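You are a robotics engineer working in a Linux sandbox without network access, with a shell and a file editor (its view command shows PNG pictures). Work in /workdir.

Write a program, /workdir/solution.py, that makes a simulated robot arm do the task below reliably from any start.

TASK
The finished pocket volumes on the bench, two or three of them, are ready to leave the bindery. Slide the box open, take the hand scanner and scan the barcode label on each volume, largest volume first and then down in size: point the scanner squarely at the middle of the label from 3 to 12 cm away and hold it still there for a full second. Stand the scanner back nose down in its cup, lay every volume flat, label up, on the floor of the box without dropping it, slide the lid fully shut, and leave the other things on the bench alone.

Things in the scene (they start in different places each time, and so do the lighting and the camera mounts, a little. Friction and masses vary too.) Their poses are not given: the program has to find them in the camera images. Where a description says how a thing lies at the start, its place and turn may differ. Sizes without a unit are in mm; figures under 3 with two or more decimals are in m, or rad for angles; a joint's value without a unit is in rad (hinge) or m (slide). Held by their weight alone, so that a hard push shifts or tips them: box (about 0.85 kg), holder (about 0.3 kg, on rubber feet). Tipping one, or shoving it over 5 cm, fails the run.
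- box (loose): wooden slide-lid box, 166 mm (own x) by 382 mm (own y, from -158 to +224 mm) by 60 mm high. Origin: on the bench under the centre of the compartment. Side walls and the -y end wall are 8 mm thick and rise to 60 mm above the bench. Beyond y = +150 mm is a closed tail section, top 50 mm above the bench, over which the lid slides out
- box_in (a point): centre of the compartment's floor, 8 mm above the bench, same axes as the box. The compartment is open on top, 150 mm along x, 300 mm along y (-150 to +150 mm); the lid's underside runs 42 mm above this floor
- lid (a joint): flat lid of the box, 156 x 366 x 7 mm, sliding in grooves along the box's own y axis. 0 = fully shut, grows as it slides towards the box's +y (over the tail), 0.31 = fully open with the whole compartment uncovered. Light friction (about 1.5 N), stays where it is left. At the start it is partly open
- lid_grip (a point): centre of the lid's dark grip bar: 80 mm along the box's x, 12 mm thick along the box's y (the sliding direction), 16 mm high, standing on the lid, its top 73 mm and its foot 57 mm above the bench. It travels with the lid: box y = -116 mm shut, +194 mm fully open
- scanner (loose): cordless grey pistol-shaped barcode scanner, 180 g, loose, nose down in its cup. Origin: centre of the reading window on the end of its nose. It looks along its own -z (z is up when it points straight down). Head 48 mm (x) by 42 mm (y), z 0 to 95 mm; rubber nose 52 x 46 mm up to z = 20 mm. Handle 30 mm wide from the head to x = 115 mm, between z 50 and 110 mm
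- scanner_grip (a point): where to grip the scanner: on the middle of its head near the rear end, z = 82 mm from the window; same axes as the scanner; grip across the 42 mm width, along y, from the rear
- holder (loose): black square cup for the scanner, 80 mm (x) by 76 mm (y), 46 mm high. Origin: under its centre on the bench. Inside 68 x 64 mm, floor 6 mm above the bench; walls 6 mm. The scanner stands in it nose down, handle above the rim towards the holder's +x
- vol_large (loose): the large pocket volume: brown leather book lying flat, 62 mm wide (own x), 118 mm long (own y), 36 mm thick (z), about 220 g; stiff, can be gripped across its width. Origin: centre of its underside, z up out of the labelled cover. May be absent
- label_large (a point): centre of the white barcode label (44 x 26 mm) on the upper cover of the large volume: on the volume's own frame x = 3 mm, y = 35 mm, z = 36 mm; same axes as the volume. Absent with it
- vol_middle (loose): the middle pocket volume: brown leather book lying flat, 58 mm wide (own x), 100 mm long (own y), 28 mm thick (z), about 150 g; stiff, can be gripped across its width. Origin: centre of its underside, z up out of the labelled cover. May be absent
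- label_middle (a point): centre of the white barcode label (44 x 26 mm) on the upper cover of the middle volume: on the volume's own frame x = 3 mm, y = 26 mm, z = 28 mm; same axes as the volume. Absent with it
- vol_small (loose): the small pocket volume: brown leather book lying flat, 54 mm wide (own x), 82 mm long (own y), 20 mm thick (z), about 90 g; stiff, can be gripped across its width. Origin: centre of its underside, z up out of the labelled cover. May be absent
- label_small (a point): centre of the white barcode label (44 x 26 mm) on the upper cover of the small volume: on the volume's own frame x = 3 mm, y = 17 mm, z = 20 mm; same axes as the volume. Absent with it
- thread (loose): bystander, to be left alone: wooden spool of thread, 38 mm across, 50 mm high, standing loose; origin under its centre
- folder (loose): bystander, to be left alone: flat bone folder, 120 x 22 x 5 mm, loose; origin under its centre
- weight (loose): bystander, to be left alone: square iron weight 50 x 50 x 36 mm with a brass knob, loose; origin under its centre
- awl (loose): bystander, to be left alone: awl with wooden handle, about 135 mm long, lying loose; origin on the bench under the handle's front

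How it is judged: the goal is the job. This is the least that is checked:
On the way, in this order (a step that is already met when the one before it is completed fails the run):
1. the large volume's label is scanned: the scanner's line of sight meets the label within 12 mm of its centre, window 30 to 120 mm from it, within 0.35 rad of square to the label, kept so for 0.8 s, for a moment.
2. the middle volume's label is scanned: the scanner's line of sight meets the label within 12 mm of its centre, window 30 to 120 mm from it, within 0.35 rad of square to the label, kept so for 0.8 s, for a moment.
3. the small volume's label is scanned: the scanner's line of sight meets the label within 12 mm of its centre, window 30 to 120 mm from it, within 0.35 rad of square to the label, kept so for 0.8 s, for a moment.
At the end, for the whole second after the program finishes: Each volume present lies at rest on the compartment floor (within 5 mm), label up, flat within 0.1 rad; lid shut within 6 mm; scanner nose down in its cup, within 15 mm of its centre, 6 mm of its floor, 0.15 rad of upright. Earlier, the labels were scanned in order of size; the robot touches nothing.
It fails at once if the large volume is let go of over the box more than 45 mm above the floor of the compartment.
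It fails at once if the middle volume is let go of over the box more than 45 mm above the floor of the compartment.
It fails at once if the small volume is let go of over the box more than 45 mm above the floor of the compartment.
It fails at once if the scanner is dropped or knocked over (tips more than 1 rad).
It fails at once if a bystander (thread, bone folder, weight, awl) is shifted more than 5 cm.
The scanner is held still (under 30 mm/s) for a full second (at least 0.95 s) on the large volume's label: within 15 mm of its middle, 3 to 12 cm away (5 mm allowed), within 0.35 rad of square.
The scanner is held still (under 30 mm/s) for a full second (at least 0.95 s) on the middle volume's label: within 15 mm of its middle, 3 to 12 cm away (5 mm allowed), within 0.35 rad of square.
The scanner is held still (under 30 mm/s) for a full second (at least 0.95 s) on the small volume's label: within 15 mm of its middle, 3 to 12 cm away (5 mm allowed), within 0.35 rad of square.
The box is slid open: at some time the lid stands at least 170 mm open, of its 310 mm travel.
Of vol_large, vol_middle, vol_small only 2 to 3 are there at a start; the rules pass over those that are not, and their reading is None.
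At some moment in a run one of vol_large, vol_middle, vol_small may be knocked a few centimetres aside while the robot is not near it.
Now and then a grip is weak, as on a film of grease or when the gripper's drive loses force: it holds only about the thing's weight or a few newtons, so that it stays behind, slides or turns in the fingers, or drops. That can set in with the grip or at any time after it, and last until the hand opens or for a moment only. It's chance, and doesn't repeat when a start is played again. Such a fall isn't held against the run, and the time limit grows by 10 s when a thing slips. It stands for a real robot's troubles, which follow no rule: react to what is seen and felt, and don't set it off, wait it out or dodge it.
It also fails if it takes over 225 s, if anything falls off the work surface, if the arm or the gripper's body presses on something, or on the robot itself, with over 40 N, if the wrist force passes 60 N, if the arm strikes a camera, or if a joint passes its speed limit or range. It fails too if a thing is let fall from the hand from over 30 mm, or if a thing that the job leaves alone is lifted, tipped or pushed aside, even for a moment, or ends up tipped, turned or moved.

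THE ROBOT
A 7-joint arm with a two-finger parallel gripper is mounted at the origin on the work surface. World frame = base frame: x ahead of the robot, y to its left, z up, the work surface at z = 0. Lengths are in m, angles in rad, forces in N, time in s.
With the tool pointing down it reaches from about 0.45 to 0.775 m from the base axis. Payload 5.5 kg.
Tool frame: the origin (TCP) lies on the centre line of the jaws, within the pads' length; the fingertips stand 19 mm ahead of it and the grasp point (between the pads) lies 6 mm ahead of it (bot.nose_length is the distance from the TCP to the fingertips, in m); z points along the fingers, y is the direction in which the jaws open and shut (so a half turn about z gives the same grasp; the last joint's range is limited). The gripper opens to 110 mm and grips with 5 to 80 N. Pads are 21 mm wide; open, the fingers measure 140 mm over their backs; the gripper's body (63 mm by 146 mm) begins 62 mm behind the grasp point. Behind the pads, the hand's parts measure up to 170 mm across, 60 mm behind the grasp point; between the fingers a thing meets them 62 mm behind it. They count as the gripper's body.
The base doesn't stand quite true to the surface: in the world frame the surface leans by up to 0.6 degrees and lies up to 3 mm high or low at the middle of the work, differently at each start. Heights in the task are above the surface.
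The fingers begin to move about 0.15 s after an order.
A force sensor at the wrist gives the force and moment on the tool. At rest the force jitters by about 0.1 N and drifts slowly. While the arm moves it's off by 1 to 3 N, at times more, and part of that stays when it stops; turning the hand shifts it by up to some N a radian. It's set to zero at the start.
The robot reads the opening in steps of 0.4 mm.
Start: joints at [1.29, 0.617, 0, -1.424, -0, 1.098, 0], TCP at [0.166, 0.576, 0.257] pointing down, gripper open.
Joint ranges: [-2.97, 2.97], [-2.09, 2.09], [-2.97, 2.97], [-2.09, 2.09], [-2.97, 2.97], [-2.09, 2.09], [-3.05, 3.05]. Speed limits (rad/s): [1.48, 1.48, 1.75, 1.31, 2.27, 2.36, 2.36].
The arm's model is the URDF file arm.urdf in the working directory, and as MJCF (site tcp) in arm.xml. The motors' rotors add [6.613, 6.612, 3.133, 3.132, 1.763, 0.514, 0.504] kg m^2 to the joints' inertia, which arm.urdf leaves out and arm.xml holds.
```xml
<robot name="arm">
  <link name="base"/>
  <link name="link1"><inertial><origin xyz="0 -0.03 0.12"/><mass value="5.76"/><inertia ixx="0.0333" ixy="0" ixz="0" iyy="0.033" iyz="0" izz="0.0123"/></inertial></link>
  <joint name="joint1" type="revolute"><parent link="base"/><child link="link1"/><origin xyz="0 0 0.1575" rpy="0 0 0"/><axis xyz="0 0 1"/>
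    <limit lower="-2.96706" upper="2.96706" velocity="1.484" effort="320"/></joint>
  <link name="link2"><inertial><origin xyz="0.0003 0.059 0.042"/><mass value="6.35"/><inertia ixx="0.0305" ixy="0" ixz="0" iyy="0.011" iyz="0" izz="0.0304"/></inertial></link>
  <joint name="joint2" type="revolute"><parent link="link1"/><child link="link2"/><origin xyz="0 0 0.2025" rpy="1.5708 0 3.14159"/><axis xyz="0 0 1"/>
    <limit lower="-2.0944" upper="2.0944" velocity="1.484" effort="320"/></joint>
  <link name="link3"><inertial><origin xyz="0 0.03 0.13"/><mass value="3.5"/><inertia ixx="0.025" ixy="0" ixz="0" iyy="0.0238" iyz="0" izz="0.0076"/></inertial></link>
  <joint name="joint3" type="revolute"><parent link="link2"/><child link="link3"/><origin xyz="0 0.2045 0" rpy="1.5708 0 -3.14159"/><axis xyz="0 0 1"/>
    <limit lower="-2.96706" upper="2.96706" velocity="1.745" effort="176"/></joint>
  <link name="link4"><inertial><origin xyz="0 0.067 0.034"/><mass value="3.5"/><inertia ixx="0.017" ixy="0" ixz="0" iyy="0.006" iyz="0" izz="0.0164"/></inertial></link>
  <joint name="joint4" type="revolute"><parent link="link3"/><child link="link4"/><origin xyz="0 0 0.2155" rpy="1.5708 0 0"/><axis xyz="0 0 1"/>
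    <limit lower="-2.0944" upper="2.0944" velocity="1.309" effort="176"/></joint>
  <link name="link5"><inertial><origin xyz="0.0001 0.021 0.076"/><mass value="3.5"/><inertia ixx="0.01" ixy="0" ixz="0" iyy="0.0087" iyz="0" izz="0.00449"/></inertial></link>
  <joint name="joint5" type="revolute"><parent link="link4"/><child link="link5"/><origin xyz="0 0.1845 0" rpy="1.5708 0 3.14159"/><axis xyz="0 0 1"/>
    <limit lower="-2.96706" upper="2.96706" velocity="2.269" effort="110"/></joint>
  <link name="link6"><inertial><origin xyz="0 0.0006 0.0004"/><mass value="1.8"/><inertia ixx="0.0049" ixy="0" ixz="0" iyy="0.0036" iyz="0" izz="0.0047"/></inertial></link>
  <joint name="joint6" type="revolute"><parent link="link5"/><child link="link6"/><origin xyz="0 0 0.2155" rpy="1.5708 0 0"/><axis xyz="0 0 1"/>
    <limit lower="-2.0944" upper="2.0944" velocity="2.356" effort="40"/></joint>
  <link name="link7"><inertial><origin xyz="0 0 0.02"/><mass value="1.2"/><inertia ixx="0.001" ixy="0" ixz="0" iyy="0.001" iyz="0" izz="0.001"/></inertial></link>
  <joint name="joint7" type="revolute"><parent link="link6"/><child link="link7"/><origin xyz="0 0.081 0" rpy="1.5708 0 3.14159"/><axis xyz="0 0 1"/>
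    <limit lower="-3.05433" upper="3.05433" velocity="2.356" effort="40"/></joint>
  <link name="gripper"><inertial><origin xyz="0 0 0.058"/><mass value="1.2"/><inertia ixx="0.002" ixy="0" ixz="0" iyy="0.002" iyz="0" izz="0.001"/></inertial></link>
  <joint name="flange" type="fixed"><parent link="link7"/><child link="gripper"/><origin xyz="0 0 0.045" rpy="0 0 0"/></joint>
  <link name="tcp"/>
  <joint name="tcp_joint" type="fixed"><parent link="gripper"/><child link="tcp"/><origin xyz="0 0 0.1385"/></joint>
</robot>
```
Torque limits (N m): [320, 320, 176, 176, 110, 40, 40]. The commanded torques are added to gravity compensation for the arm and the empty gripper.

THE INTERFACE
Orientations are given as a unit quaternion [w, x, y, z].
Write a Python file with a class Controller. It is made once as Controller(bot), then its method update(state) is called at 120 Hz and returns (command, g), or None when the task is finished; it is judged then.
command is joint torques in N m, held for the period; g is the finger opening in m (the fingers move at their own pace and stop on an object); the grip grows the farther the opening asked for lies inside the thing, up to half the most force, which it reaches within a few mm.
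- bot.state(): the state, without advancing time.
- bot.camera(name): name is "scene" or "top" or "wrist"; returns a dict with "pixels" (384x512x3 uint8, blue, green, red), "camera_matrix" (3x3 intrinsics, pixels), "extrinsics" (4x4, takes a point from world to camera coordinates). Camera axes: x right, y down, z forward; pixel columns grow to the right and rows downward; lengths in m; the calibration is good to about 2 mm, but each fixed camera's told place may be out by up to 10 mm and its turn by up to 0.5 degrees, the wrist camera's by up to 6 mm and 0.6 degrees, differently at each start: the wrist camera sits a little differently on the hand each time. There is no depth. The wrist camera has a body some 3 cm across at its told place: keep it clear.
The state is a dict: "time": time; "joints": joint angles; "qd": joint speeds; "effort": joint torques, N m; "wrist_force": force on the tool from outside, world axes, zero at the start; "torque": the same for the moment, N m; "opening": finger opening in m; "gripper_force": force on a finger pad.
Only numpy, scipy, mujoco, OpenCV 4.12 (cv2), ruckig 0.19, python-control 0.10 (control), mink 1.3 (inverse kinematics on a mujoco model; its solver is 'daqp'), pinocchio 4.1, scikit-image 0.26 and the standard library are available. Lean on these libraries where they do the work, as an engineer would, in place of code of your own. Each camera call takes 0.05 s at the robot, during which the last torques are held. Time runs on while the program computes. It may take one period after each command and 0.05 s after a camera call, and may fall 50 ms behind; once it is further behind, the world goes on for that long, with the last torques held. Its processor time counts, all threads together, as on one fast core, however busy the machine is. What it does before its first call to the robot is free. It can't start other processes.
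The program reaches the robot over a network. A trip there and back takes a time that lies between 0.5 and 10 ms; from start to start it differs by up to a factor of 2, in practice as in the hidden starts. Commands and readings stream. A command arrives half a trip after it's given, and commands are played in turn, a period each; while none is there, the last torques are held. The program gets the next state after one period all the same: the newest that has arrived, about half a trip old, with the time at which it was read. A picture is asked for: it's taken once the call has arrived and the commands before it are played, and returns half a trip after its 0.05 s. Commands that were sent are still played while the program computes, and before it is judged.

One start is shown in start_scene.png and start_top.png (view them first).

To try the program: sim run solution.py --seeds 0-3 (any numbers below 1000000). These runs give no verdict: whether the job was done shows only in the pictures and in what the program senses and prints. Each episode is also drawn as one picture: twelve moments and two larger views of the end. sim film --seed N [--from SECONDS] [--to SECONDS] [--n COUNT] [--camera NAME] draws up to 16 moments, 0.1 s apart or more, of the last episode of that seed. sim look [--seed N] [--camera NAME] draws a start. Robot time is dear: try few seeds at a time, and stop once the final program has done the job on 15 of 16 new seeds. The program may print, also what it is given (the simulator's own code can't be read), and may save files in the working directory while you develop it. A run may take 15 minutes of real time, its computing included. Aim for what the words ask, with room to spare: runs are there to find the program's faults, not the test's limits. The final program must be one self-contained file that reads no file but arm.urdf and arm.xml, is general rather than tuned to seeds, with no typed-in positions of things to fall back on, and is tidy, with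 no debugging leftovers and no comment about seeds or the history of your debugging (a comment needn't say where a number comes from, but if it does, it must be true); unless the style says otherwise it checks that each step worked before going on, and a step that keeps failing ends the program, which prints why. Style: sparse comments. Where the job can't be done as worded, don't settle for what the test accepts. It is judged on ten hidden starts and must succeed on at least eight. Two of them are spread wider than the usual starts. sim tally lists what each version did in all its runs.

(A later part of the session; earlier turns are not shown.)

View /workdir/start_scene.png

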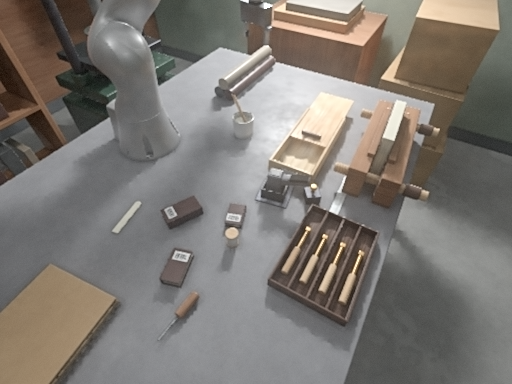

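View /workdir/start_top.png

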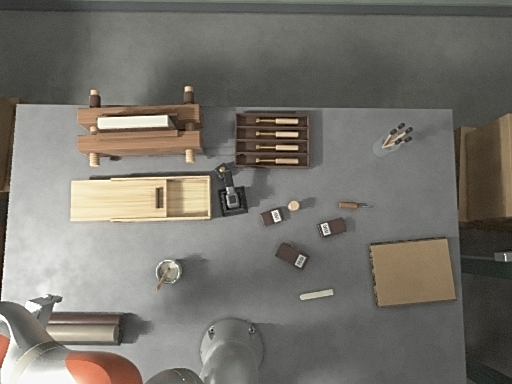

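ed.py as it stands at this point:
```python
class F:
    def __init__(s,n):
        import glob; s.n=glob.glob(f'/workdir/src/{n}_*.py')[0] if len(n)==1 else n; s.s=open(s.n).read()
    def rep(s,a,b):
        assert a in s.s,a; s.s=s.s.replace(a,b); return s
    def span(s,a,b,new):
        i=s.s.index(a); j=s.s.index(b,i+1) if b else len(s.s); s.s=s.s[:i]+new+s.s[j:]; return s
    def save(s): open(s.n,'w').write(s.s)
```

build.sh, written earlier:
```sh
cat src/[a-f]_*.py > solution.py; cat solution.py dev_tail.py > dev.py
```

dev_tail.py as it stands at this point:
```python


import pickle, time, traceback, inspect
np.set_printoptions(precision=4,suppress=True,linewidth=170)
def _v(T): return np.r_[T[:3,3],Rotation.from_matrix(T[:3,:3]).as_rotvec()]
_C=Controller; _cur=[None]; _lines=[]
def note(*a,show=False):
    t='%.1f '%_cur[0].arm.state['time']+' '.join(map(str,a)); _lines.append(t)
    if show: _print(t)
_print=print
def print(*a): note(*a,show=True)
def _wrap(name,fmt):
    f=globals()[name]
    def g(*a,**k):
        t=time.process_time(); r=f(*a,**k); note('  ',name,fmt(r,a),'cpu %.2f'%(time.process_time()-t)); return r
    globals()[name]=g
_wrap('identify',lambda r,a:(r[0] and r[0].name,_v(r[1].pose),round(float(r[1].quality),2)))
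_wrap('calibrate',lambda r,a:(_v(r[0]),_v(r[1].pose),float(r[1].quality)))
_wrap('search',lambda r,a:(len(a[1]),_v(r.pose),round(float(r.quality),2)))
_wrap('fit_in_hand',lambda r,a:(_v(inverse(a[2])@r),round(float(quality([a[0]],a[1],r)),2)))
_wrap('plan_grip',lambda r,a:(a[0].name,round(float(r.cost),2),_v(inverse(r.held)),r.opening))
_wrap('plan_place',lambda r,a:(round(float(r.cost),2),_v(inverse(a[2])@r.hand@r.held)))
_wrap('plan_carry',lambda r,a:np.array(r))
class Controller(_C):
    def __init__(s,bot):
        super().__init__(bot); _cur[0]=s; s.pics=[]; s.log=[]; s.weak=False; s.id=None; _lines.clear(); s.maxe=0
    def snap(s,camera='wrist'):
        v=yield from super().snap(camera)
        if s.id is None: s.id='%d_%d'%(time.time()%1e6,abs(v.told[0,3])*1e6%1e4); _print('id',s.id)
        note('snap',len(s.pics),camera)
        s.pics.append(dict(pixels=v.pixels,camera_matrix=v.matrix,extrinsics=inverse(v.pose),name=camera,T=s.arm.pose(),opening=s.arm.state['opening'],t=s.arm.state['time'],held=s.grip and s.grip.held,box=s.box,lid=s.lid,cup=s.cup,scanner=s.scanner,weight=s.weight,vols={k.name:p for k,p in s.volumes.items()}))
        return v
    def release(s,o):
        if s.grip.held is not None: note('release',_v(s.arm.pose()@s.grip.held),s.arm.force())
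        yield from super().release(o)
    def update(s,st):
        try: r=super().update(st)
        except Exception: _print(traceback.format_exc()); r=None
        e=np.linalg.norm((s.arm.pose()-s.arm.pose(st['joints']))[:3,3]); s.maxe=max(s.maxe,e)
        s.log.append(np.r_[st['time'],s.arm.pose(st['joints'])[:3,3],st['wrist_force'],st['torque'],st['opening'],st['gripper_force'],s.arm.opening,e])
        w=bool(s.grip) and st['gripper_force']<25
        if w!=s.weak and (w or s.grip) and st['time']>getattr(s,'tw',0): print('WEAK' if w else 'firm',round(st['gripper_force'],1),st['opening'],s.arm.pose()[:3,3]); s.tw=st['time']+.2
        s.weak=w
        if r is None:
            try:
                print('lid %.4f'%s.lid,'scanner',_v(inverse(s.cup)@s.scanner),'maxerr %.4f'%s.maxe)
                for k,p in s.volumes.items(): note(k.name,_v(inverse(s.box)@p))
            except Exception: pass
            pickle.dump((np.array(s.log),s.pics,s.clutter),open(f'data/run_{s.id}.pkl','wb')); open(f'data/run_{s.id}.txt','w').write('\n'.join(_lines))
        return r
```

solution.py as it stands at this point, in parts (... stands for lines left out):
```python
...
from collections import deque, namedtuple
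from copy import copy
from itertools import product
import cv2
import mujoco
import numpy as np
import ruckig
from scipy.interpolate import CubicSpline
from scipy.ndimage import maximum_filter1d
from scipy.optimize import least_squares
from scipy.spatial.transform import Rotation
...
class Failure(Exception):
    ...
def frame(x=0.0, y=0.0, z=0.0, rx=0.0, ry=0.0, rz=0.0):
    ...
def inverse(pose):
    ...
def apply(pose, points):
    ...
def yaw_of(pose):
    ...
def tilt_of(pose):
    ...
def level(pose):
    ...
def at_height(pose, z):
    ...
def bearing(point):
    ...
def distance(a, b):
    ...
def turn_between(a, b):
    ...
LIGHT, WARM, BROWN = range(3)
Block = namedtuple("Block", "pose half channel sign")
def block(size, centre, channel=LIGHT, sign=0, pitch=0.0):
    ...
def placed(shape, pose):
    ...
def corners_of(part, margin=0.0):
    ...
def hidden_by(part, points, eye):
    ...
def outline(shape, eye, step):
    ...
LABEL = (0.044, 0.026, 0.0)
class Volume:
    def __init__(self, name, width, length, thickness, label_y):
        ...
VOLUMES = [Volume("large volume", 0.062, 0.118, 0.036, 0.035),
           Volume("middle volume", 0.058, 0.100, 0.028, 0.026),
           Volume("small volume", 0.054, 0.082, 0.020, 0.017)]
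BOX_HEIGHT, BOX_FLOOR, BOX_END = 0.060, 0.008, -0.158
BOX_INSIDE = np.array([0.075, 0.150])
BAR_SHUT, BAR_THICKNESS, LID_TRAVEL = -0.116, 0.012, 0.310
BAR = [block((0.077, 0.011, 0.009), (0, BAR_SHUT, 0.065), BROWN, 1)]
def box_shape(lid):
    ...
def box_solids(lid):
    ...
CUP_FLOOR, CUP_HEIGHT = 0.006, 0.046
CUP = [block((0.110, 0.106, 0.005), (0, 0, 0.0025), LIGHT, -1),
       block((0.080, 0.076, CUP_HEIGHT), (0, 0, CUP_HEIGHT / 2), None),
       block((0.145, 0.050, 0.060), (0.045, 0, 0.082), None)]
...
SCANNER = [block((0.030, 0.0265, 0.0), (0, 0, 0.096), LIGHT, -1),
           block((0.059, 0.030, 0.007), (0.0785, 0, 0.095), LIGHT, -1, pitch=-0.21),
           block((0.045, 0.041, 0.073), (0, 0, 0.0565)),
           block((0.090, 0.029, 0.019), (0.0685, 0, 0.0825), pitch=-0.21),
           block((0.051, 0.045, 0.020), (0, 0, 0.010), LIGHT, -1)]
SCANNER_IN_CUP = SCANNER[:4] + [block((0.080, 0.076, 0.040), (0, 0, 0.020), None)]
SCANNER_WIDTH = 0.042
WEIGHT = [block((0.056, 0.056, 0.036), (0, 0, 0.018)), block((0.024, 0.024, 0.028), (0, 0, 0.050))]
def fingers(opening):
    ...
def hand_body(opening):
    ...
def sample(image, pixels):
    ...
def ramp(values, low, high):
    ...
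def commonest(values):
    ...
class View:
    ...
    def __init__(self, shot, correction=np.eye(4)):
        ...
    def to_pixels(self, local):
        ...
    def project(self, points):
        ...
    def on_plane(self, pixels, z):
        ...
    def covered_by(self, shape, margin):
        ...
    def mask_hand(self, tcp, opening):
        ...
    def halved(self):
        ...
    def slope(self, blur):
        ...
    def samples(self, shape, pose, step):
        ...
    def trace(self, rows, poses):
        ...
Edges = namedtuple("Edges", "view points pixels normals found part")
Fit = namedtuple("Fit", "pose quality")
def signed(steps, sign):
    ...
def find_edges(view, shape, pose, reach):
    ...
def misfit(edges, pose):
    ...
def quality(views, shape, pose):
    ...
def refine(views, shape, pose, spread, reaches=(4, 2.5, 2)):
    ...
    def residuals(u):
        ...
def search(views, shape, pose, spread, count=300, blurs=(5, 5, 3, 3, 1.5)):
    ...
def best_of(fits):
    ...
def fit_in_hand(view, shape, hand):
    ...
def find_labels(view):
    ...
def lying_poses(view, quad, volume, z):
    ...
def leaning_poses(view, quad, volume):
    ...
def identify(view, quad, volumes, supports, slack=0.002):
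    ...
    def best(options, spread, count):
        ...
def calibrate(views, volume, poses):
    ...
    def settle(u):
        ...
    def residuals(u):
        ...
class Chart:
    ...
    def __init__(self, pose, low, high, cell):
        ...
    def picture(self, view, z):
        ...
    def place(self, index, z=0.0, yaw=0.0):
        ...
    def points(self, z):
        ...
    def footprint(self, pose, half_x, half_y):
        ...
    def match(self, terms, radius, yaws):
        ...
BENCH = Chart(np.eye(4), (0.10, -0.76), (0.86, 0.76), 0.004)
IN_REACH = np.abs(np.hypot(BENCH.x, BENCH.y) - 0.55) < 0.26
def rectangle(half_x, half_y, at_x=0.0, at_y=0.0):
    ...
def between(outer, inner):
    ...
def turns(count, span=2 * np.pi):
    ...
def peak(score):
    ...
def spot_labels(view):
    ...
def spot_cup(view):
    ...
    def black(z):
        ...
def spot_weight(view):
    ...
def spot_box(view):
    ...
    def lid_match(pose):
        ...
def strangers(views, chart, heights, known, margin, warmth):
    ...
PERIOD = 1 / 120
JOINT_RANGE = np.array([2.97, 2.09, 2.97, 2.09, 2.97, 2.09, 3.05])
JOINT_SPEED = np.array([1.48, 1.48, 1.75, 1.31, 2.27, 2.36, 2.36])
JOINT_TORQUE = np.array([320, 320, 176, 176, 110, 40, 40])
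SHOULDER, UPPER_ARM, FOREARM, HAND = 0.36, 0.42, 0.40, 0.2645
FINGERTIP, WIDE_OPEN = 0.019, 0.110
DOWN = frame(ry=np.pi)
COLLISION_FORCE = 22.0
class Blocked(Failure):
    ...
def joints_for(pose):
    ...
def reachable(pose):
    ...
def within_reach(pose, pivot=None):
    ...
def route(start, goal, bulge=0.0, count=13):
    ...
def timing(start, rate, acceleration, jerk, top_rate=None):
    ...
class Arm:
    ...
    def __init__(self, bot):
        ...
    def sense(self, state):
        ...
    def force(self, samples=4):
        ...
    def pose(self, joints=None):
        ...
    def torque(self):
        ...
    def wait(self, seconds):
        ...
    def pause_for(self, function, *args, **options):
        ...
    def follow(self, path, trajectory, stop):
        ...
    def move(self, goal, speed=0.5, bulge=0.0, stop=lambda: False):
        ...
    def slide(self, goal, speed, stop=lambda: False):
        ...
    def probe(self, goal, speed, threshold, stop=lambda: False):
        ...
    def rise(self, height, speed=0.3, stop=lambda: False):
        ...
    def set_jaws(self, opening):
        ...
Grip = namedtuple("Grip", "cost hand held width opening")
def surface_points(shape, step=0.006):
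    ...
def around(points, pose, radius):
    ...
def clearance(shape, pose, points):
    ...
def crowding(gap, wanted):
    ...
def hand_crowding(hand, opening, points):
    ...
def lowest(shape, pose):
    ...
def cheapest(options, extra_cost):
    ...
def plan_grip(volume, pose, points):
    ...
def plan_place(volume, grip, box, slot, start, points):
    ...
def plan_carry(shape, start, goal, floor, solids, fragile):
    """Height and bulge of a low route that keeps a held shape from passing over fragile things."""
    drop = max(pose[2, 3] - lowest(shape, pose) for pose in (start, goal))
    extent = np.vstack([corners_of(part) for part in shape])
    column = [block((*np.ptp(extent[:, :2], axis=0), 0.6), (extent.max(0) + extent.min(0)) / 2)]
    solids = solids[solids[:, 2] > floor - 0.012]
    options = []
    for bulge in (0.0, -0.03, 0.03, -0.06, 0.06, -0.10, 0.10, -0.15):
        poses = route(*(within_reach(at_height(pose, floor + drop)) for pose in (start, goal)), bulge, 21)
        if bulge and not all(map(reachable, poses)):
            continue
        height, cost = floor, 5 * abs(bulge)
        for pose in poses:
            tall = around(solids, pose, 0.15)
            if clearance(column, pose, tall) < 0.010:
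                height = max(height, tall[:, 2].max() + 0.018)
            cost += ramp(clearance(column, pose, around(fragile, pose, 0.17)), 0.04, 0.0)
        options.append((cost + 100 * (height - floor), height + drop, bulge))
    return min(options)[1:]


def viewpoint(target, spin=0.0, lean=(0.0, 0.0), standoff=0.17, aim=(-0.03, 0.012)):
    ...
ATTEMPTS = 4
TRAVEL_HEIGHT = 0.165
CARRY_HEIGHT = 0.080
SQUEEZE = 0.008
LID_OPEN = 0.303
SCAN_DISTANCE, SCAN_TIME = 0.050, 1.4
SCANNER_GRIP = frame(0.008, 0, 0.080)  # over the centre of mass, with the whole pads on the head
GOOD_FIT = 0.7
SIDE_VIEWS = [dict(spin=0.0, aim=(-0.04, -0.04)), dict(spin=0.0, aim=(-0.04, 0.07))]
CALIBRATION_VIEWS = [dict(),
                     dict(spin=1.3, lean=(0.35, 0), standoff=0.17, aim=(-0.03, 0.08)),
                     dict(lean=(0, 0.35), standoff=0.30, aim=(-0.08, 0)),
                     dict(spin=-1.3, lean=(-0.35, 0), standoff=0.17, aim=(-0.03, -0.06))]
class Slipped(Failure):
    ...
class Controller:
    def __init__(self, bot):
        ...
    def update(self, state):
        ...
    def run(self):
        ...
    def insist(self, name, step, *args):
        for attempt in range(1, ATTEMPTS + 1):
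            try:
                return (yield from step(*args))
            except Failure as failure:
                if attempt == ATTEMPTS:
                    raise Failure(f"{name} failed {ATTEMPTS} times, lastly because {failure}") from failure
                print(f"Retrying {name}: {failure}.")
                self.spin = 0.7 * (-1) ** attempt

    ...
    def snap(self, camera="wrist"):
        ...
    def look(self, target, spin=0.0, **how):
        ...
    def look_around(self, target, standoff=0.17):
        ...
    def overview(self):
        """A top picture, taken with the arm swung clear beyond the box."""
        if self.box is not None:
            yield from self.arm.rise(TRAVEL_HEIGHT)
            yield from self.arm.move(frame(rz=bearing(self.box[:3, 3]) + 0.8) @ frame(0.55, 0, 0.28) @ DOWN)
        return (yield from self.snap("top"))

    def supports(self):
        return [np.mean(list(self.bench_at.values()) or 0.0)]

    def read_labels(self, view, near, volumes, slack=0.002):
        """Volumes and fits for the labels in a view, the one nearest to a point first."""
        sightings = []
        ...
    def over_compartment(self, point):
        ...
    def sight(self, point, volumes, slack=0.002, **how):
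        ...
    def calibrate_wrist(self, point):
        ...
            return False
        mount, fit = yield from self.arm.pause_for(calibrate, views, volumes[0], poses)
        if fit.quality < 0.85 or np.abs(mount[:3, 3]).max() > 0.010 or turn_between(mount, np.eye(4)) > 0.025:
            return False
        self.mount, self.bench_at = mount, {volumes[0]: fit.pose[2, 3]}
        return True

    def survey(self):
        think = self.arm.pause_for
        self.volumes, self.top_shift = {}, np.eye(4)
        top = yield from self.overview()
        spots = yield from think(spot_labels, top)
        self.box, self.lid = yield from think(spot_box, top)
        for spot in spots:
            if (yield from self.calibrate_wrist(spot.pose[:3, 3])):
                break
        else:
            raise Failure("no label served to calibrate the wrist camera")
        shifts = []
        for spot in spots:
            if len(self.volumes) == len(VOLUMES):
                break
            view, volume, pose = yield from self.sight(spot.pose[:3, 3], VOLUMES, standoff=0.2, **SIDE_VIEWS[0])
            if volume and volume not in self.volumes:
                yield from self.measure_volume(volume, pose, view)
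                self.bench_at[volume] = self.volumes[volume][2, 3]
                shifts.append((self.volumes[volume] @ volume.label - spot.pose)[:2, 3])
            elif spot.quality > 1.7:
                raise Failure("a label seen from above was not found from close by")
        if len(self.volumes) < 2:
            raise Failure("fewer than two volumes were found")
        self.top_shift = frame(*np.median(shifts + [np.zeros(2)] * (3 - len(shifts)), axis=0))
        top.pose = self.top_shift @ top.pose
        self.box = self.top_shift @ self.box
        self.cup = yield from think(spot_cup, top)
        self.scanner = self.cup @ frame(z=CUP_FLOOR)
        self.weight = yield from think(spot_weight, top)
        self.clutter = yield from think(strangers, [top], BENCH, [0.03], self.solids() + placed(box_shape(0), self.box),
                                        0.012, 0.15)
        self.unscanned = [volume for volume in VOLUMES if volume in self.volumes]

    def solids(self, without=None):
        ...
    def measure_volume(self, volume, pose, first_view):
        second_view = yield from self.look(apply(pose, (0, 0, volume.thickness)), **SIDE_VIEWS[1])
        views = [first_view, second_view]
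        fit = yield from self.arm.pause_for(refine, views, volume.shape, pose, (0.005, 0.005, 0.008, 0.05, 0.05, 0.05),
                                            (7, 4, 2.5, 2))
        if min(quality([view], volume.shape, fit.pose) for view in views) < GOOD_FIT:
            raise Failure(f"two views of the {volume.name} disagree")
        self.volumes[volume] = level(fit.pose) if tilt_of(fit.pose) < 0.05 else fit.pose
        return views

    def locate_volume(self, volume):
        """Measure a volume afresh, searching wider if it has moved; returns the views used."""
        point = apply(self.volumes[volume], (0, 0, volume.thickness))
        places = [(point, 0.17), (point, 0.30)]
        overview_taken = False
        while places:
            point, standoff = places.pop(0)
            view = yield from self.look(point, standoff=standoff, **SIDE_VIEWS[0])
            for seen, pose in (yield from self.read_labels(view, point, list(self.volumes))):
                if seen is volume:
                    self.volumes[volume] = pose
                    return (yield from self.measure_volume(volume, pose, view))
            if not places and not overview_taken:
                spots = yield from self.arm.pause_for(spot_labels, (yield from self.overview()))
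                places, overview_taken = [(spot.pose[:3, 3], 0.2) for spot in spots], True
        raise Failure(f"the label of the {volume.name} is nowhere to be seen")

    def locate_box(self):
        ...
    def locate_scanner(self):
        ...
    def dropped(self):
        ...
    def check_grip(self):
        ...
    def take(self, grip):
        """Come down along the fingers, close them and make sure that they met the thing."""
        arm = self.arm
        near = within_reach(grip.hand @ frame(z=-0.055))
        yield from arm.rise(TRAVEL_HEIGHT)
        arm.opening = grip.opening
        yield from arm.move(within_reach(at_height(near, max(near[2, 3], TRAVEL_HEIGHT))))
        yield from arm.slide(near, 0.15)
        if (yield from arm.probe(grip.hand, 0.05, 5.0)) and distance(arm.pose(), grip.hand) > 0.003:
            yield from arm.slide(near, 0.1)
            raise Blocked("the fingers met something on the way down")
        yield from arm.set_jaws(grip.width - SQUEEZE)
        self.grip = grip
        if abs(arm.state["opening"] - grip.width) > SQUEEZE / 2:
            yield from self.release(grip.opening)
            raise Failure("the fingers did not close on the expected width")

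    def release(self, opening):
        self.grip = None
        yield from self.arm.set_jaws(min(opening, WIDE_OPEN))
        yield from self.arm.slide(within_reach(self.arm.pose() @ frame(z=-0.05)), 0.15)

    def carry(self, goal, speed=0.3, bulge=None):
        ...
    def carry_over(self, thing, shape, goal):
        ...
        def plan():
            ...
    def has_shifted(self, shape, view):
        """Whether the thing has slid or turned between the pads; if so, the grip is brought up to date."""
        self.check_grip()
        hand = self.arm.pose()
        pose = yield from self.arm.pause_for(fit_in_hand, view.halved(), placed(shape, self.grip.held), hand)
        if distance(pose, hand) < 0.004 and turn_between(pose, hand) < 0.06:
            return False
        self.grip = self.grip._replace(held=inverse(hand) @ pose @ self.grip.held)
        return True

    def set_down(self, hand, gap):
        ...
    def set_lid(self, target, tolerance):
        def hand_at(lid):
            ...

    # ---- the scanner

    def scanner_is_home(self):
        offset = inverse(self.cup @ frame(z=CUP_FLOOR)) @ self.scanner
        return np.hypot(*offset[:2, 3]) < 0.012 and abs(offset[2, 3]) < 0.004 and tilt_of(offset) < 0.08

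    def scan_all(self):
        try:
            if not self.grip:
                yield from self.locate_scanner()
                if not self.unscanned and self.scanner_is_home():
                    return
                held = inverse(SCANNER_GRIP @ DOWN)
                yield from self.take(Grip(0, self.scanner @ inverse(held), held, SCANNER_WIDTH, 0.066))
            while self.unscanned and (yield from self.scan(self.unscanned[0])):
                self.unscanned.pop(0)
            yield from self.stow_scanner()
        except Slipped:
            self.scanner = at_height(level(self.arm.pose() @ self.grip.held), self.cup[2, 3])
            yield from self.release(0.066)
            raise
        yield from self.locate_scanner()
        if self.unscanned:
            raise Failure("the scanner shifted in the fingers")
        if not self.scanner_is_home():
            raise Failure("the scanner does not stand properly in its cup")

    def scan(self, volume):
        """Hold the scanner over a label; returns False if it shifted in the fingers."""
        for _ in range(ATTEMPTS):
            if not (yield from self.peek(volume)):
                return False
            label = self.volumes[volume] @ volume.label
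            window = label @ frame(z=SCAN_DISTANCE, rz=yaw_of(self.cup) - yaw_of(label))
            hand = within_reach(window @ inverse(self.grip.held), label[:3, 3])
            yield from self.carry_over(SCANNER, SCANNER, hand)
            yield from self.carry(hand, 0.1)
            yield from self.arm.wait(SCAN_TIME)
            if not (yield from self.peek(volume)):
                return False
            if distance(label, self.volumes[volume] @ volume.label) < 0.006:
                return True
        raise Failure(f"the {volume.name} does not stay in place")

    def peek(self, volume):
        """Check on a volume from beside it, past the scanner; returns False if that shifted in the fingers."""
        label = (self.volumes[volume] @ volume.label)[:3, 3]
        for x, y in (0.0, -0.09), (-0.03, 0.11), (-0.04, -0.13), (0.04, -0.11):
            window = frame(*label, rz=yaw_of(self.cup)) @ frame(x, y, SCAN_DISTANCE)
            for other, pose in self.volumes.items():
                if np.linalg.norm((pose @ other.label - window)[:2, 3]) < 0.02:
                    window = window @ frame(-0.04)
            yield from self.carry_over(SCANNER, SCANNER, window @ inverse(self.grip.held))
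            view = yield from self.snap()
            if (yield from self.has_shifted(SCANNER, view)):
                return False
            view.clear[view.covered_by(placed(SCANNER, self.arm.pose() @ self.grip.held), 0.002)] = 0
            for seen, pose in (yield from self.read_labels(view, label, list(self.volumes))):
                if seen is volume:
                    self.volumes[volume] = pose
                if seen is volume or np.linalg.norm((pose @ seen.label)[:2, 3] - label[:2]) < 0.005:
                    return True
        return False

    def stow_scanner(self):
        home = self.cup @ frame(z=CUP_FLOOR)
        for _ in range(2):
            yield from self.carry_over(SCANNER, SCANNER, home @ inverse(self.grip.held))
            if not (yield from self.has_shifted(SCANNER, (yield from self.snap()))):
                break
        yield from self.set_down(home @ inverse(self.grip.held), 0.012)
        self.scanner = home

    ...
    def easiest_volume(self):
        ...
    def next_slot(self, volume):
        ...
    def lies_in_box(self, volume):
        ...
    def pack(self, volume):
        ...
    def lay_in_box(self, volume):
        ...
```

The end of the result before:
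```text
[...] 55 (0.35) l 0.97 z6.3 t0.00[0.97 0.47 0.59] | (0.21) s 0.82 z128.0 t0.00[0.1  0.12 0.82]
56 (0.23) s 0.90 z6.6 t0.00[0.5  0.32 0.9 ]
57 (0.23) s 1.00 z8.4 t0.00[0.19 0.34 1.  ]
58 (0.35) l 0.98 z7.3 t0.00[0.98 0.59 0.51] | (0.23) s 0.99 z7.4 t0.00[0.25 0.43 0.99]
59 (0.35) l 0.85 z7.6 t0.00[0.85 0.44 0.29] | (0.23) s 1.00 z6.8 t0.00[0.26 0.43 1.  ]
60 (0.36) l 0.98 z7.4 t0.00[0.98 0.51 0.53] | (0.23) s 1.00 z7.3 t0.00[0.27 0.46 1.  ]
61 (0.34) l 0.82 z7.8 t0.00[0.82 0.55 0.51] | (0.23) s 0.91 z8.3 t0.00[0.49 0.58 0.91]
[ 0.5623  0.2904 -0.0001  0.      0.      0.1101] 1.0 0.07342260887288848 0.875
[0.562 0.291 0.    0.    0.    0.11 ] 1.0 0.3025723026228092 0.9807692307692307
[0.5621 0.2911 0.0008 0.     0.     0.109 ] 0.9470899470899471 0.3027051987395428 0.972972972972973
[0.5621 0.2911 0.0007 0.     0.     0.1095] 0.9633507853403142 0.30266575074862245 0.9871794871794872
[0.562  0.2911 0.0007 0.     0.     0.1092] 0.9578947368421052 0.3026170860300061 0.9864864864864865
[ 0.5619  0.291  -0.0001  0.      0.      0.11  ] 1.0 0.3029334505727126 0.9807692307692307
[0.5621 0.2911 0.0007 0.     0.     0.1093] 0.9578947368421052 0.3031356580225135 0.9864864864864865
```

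```bash
cd /workdir; python - <<'EOF'
from ed import F
f=F('f')
f.rep('''        for attempt in range(1, ATTEMPTS + 1):
            try:''','''        for attempt in range(1, ATTEMPTS + 1):
            self.spin = 0.7 * (-1) ** attempt * (attempt > 1)  # a retry looks from another side
            try:''').rep("                self.spin = 0.7 * (-1) ** attempt\n","")
f.span("    def supports(","    def survey(",'''    def bench(self):
        return np.mean(list(self.bench_at.values()) or 0.0)

    def over_compartment(self, point):
        return np.all(np.abs(apply(inverse(self.box), point)[:2]) < BOX_INSIDE)

    def read_label(self, view, near, wanted, slack=0.002):
        """The wanted volume whose label is nearest to a point, and its pose."""
        for quad in sorted(find_labels(view), key=lambda quad: np.linalg.norm(quad.mean(0) - view.project(near))):
            inside = self.over_compartment(view.on_plane(quad, 0.035).mean(0))
            support = self.box[2, 3] + BOX_FLOOR if inside else self.bench()
            volume, fit = yield from self.arm.pause_for(identify, view, quad, VOLUMES, support, slack)
            if volume in wanted and fit.quality > GOOD_FIT:
                return volume, fit.pose
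        return None, None

    def calibrate_wrist(self, point):
        views, poses, wanted = [], [], VOLUMES
        for how in CALIBRATION_VIEWS:
            view = yield from self.look(point, **how)
            volume, pose = yield from self.read_label(view, point, wanted, 0.005)
            if volume:
                views, poses, wanted = views + [view], poses + [pose], [volume]
                point = (pose @ volume.label)[:3, 3]
            elif not views:
                break
        if len(views) < 3:
            return False
        mount, fit = yield from self.arm.pause_for(calibrate, views, wanted[0], poses)
        if fit.quality < 0.85 or np.abs(mount[:3, 3]).max() > 0.010 or turn_between(mount, np.eye(4)) > 0.025:
            return False
        self.mount, self.bench_at = mount, {wanted[0]: fit.pose[2, 3]}
        return True

    def visit(self, spot):
        """Add the volume at a spot seen from above, if there is one; returns its label's offset from the spot."""
        point = spot.pose[:3, 3]
        for _ in range(2):
            view = yield from self.look(point, standoff=0.2, **SIDE_VIEWS[0])
            volume, pose = yield from self.read_label(view, point, [each for each in VOLUMES if each not in self.volumes])
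            if not volume:
                break
            aimed_at, point = point, (pose @ volume.label)[:3, 3]
            if np.linalg.norm(point - aimed_at) < 0.04:
                yield from self.measure_volume(volume, pose, view)
                self.bench_at[volume] = self.volumes[volume][2, 3]
                return (point - spot.pose[:3, 3])[:2]
        known = [(pose @ volume.label)[:3, 3] for volume, pose in self.volumes.items()]
        for quad in find_labels(view):
            label = view.on_plane(quad, point[2]).mean(0)
            if np.linalg.norm(label - point) < 0.1 and all(np.linalg.norm(label - other) > 0.02 for other in known):
                raise Failure("a label belongs to no volume found so far")
        return None

''')
f.span("        for spot in spots:\n            if (yield from self.calibrate","        top.pose = self.top_shift",'''        for spot in spots:
            if self.bench_at or (yield from self.calibrate_wrist(spot.pose[:3, 3])):
                break
        else:
            raise Failure("no label served to calibrate the wrist camera")
        shifts = []
        for spot in spots:
            if len(self.volumes) < len(VOLUMES):
                shifts.append((yield from self.visit(spot)))
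        if len(self.volumes) < np.clip(sum(spot.quality > 1.7 for spot in spots), 2, 3):
            raise Failure("too few volumes were found")
        shifts = [shift for shift in shifts if shift is not None and np.linalg.norm(shift) < 0.028]
        self.top_shift = frame(*np.median(shifts or [(0, 0)], axis=0))
''')
f.span("            for seen, pose in (yield from self.read_labels(view, point","            if not places",'''            seen, pose = yield from self.read_label(view, point, [volume])
            if seen:
                self.volumes[volume] = pose
                return (yield from self.measure_volume(volume, pose, view))
''')
f.rep("self.volumes[volume] = level(fit.pose) if","self.volumes[volume] = level(fit.pose) if").rep("(0.005, 0.005, 0.008, 0.05, 0.05, 0.05)","(0.005, 0.005, 0.008, 0.03, 0.03, 0.05)")
f.span("    def scan_all(","    def stow_scanner",'''    def scan_all(self):
        try:
            if not self.grip:
                yield from self.locate_scanner()
                if not self.unscanned and self.scanner_is_home():
                    return
                held = inverse(SCANNER_GRIP @ DOWN)
                yield from self.take(Grip(0, self.scanner @ inverse(held), held, SCANNER_WIDTH, 0.066))
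            try:
                while self.unscanned:
                    yield from self.scan(self.unscanned[0])
                    self.unscanned.pop(0)
            except NeedsFreeHand:
                yield from self.stow_scanner()
                yield from self.locate_volume(self.unscanned[0])
                raise
            yield from self.stow_scanner()
        except Slipped:
            self.scanner = at_height(level(self.arm.pose() @ self.grip.held), self.cup[2, 3])
            yield from self.release(0.066)
            raise
        yield from self.locate_scanner()
        if not self.scanner_is_home():
            raise Failure("the scanner does not stand properly in its cup")

    def scan(self, volume):
        """Hold the scanner over a label; it counts if neither has moved between a look before and one after."""
        yield from self.peek(volume)
        for _ in range(ATTEMPTS):
            label = self.volumes[volume] @ volume.label
            window = label @ frame(z=SCAN_DISTANCE, rz=yaw_of(self.cup) - yaw_of(label))
            hand = within_reach(window @ inverse(self.grip.held), label[:3, 3])
            yield from self.carry_over(SCANNER, SCANNER, hand)
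            yield from self.carry(hand, 0.1)
            yield from self.arm.wait(SCAN_TIME)
            yield from self.peek(volume)
            if distance(label, self.volumes[volume] @ volume.label) < 0.006:
                return
        raise NeedsFreeHand(f"the {volume.name} does not stay in place")

    def peek(self, volume):
        """Check on the grip and, from beside it, on the volume."""
        label = (self.volumes[volume] @ volume.label)[:3, 3]
        for x, y in (0.0, -0.08), (-0.03, 0.11), (-0.03, -0.14):
            window = frame(*label, rz=yaw_of(self.cup)) @ frame(x, y, SCAN_DISTANCE)
            for other, pose in self.volumes.items():
                if np.linalg.norm((pose @ other.label - window)[:2, 3]) < 0.025:
                    window = window @ frame(0.05)
            yield from self.carry_over(SCANNER, SCANNER, window @ inverse(self.grip.held))
            view = yield from self.snap()
            if (yield from self.has_shifted(SCANNER, view)):
                raise NeedsFreeHand("the scanner shifted in the fingers")
            view.clear[view.covered_by(placed(SCANNER, self.arm.pose() @ self.grip.held), 0.002)] = 0
            seen, pose = yield from self.read_label(view, label, [volume])
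            if seen:
                self.volumes[volume] = pose
                return
        raise NeedsFreeHand(f"the {volume.name} cannot be seen past the scanner")

''')
f.rep('''        yield from self.arm.slide(within_reach(self.arm.pose() @ frame(z=-0.05)), 0.15)
''','''        hand = self.arm.pose()
        way_out = max(TRAVEL_HEIGHT - hand[2, 3], 0.03) if tilt_of(hand @ DOWN) < 0.05 else 0.05
        yield from self.arm.slide(within_reach(hand @ frame(z=-way_out)), 0.3)
''').rep("yield from arm.slide(near, 0.15)","yield from arm.slide(near, 0.3)")
f.save()
F('e').rep("if bulge and not all(map(reachable, poses)):","if bulge and (abs(bulge) > 0.3 * np.hypot(*(goal - start)[:2, 3]) or not all(map(reachable, poses))):").save()
F('dev_tail.py').rep("r=f(*a,**k); note(","r=f(*a,**k); (name!='search' or len(a)<5) and note(").save()
EOF
sh build.sh; sim run dev.py --seeds 1-4
```

```text
seed 1: ran (148.11 s, 1.23 s of it while the program computed)
  peaks (forces smoothed over 0.04 s; joint_speed as a share of its limit): {'wrist_N': 12.44, 'joint_speed': 0.7}
  printed:
    id 217255_7475
    94.3 WEAK 22.5 0.053789 [ 0.5603 -0.3537  0.0623]
    110.8 WEAK 22.5 0.05776 [ 0.4875 -0.0955  0.0267]
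    112.5 Retrying packing the middle volume: it slipped out of the hand.
    128.7 Retrying packing the middle volume: it does not lie flat on the floor of the box.
    146.5 Done: the volumes are scanned and packed, and the box is shut.
    146.8 lid -0.0013 scanner [ 0.     -0.0001  0.0047  0.      0.     -0.0021] maxerr 0.0013
seed 2: ran (191.04 s, 2.05 s of it while the program computed)
  peaks (forces smoothed over 0.04 s; joint_speed as a share of its limit): {'wrist_N': 31.49, 'joint_speed': 0.7}
  printed:
    id 217255_7125
    32.2 Retrying opening the box: the lid jammed 278 mm open.
    142.6 Retrying shutting the box: the box's outline was not found.
    160.0 Retrying shutting the box: the box's outline was not found.
    176.5 Retrying shutting the box: the box's outline was not found.
    189.4 Done: the volumes are scanned and packed, and the box is shut.
    189.7 lid -0.0008 scanner [0.001  0.0003 0.0051 0.     0.     0.0026] maxerr 0.0035
seed 3: ran (151.17 s, 1.46 s of it while the program computed)
  peaks (forces smoothed over 0.04 s; joint_speed as a share of its limit): {'wrist_N': 19.75, 'joint_speed': 0.7}
  printed:
    id 217255_7215
    78.3 WEAK 23.9 0.061731 [0.5631 0.2777 0.1052]
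    135.3 Retrying shutting the box: the box's outline was not found.
    149.6 Done: the volumes are scanned and packed, and the box is shut.
    149.9 lid 0.0008 scanner [ 0.0003 -0.0001  0.0055  0.      0.     -0.0006] maxerr 0.0025
seed 4: ran (176.02 s, 1.85 s of it while the program computed)
  peaks (forces smoothed over 0.04 s; joint_speed as a share of its limit): {'wrist_N': 29.98, 'joint_speed': 0.7}
  printed:
    id 217255_5708
    33.0 Retrying opening the box: the box's outline was not found.
    50.4 Retrying opening the box: the lid stopped 259 mm open.
    119.0 Retrying packing the middle volume: it does not lie flat on the floor of the box.
    135.3 Retrying packing the small volume: the hand ran into something.
    160.7 Retrying shutting the box: the lid jammed 20 mm open.
    174.4 Done: the volumes are scanned and packed, and the box is shut.
    174.7 lid 0.0008 scanner [0.0001 0.0001 0.005  0.     0.     0.    ] maxerr 0.0071
seed 1 drawn, picture: /workdir/pics/film_10_1.png
seed 2 drawn, picture: /workdir/pics/film_10_2.png
seed 3 drawn, picture: /workdir/pics/film_10_3.png
seed 4 drawn, picture: /workdir/pics/film_10_4.png
4 run
```

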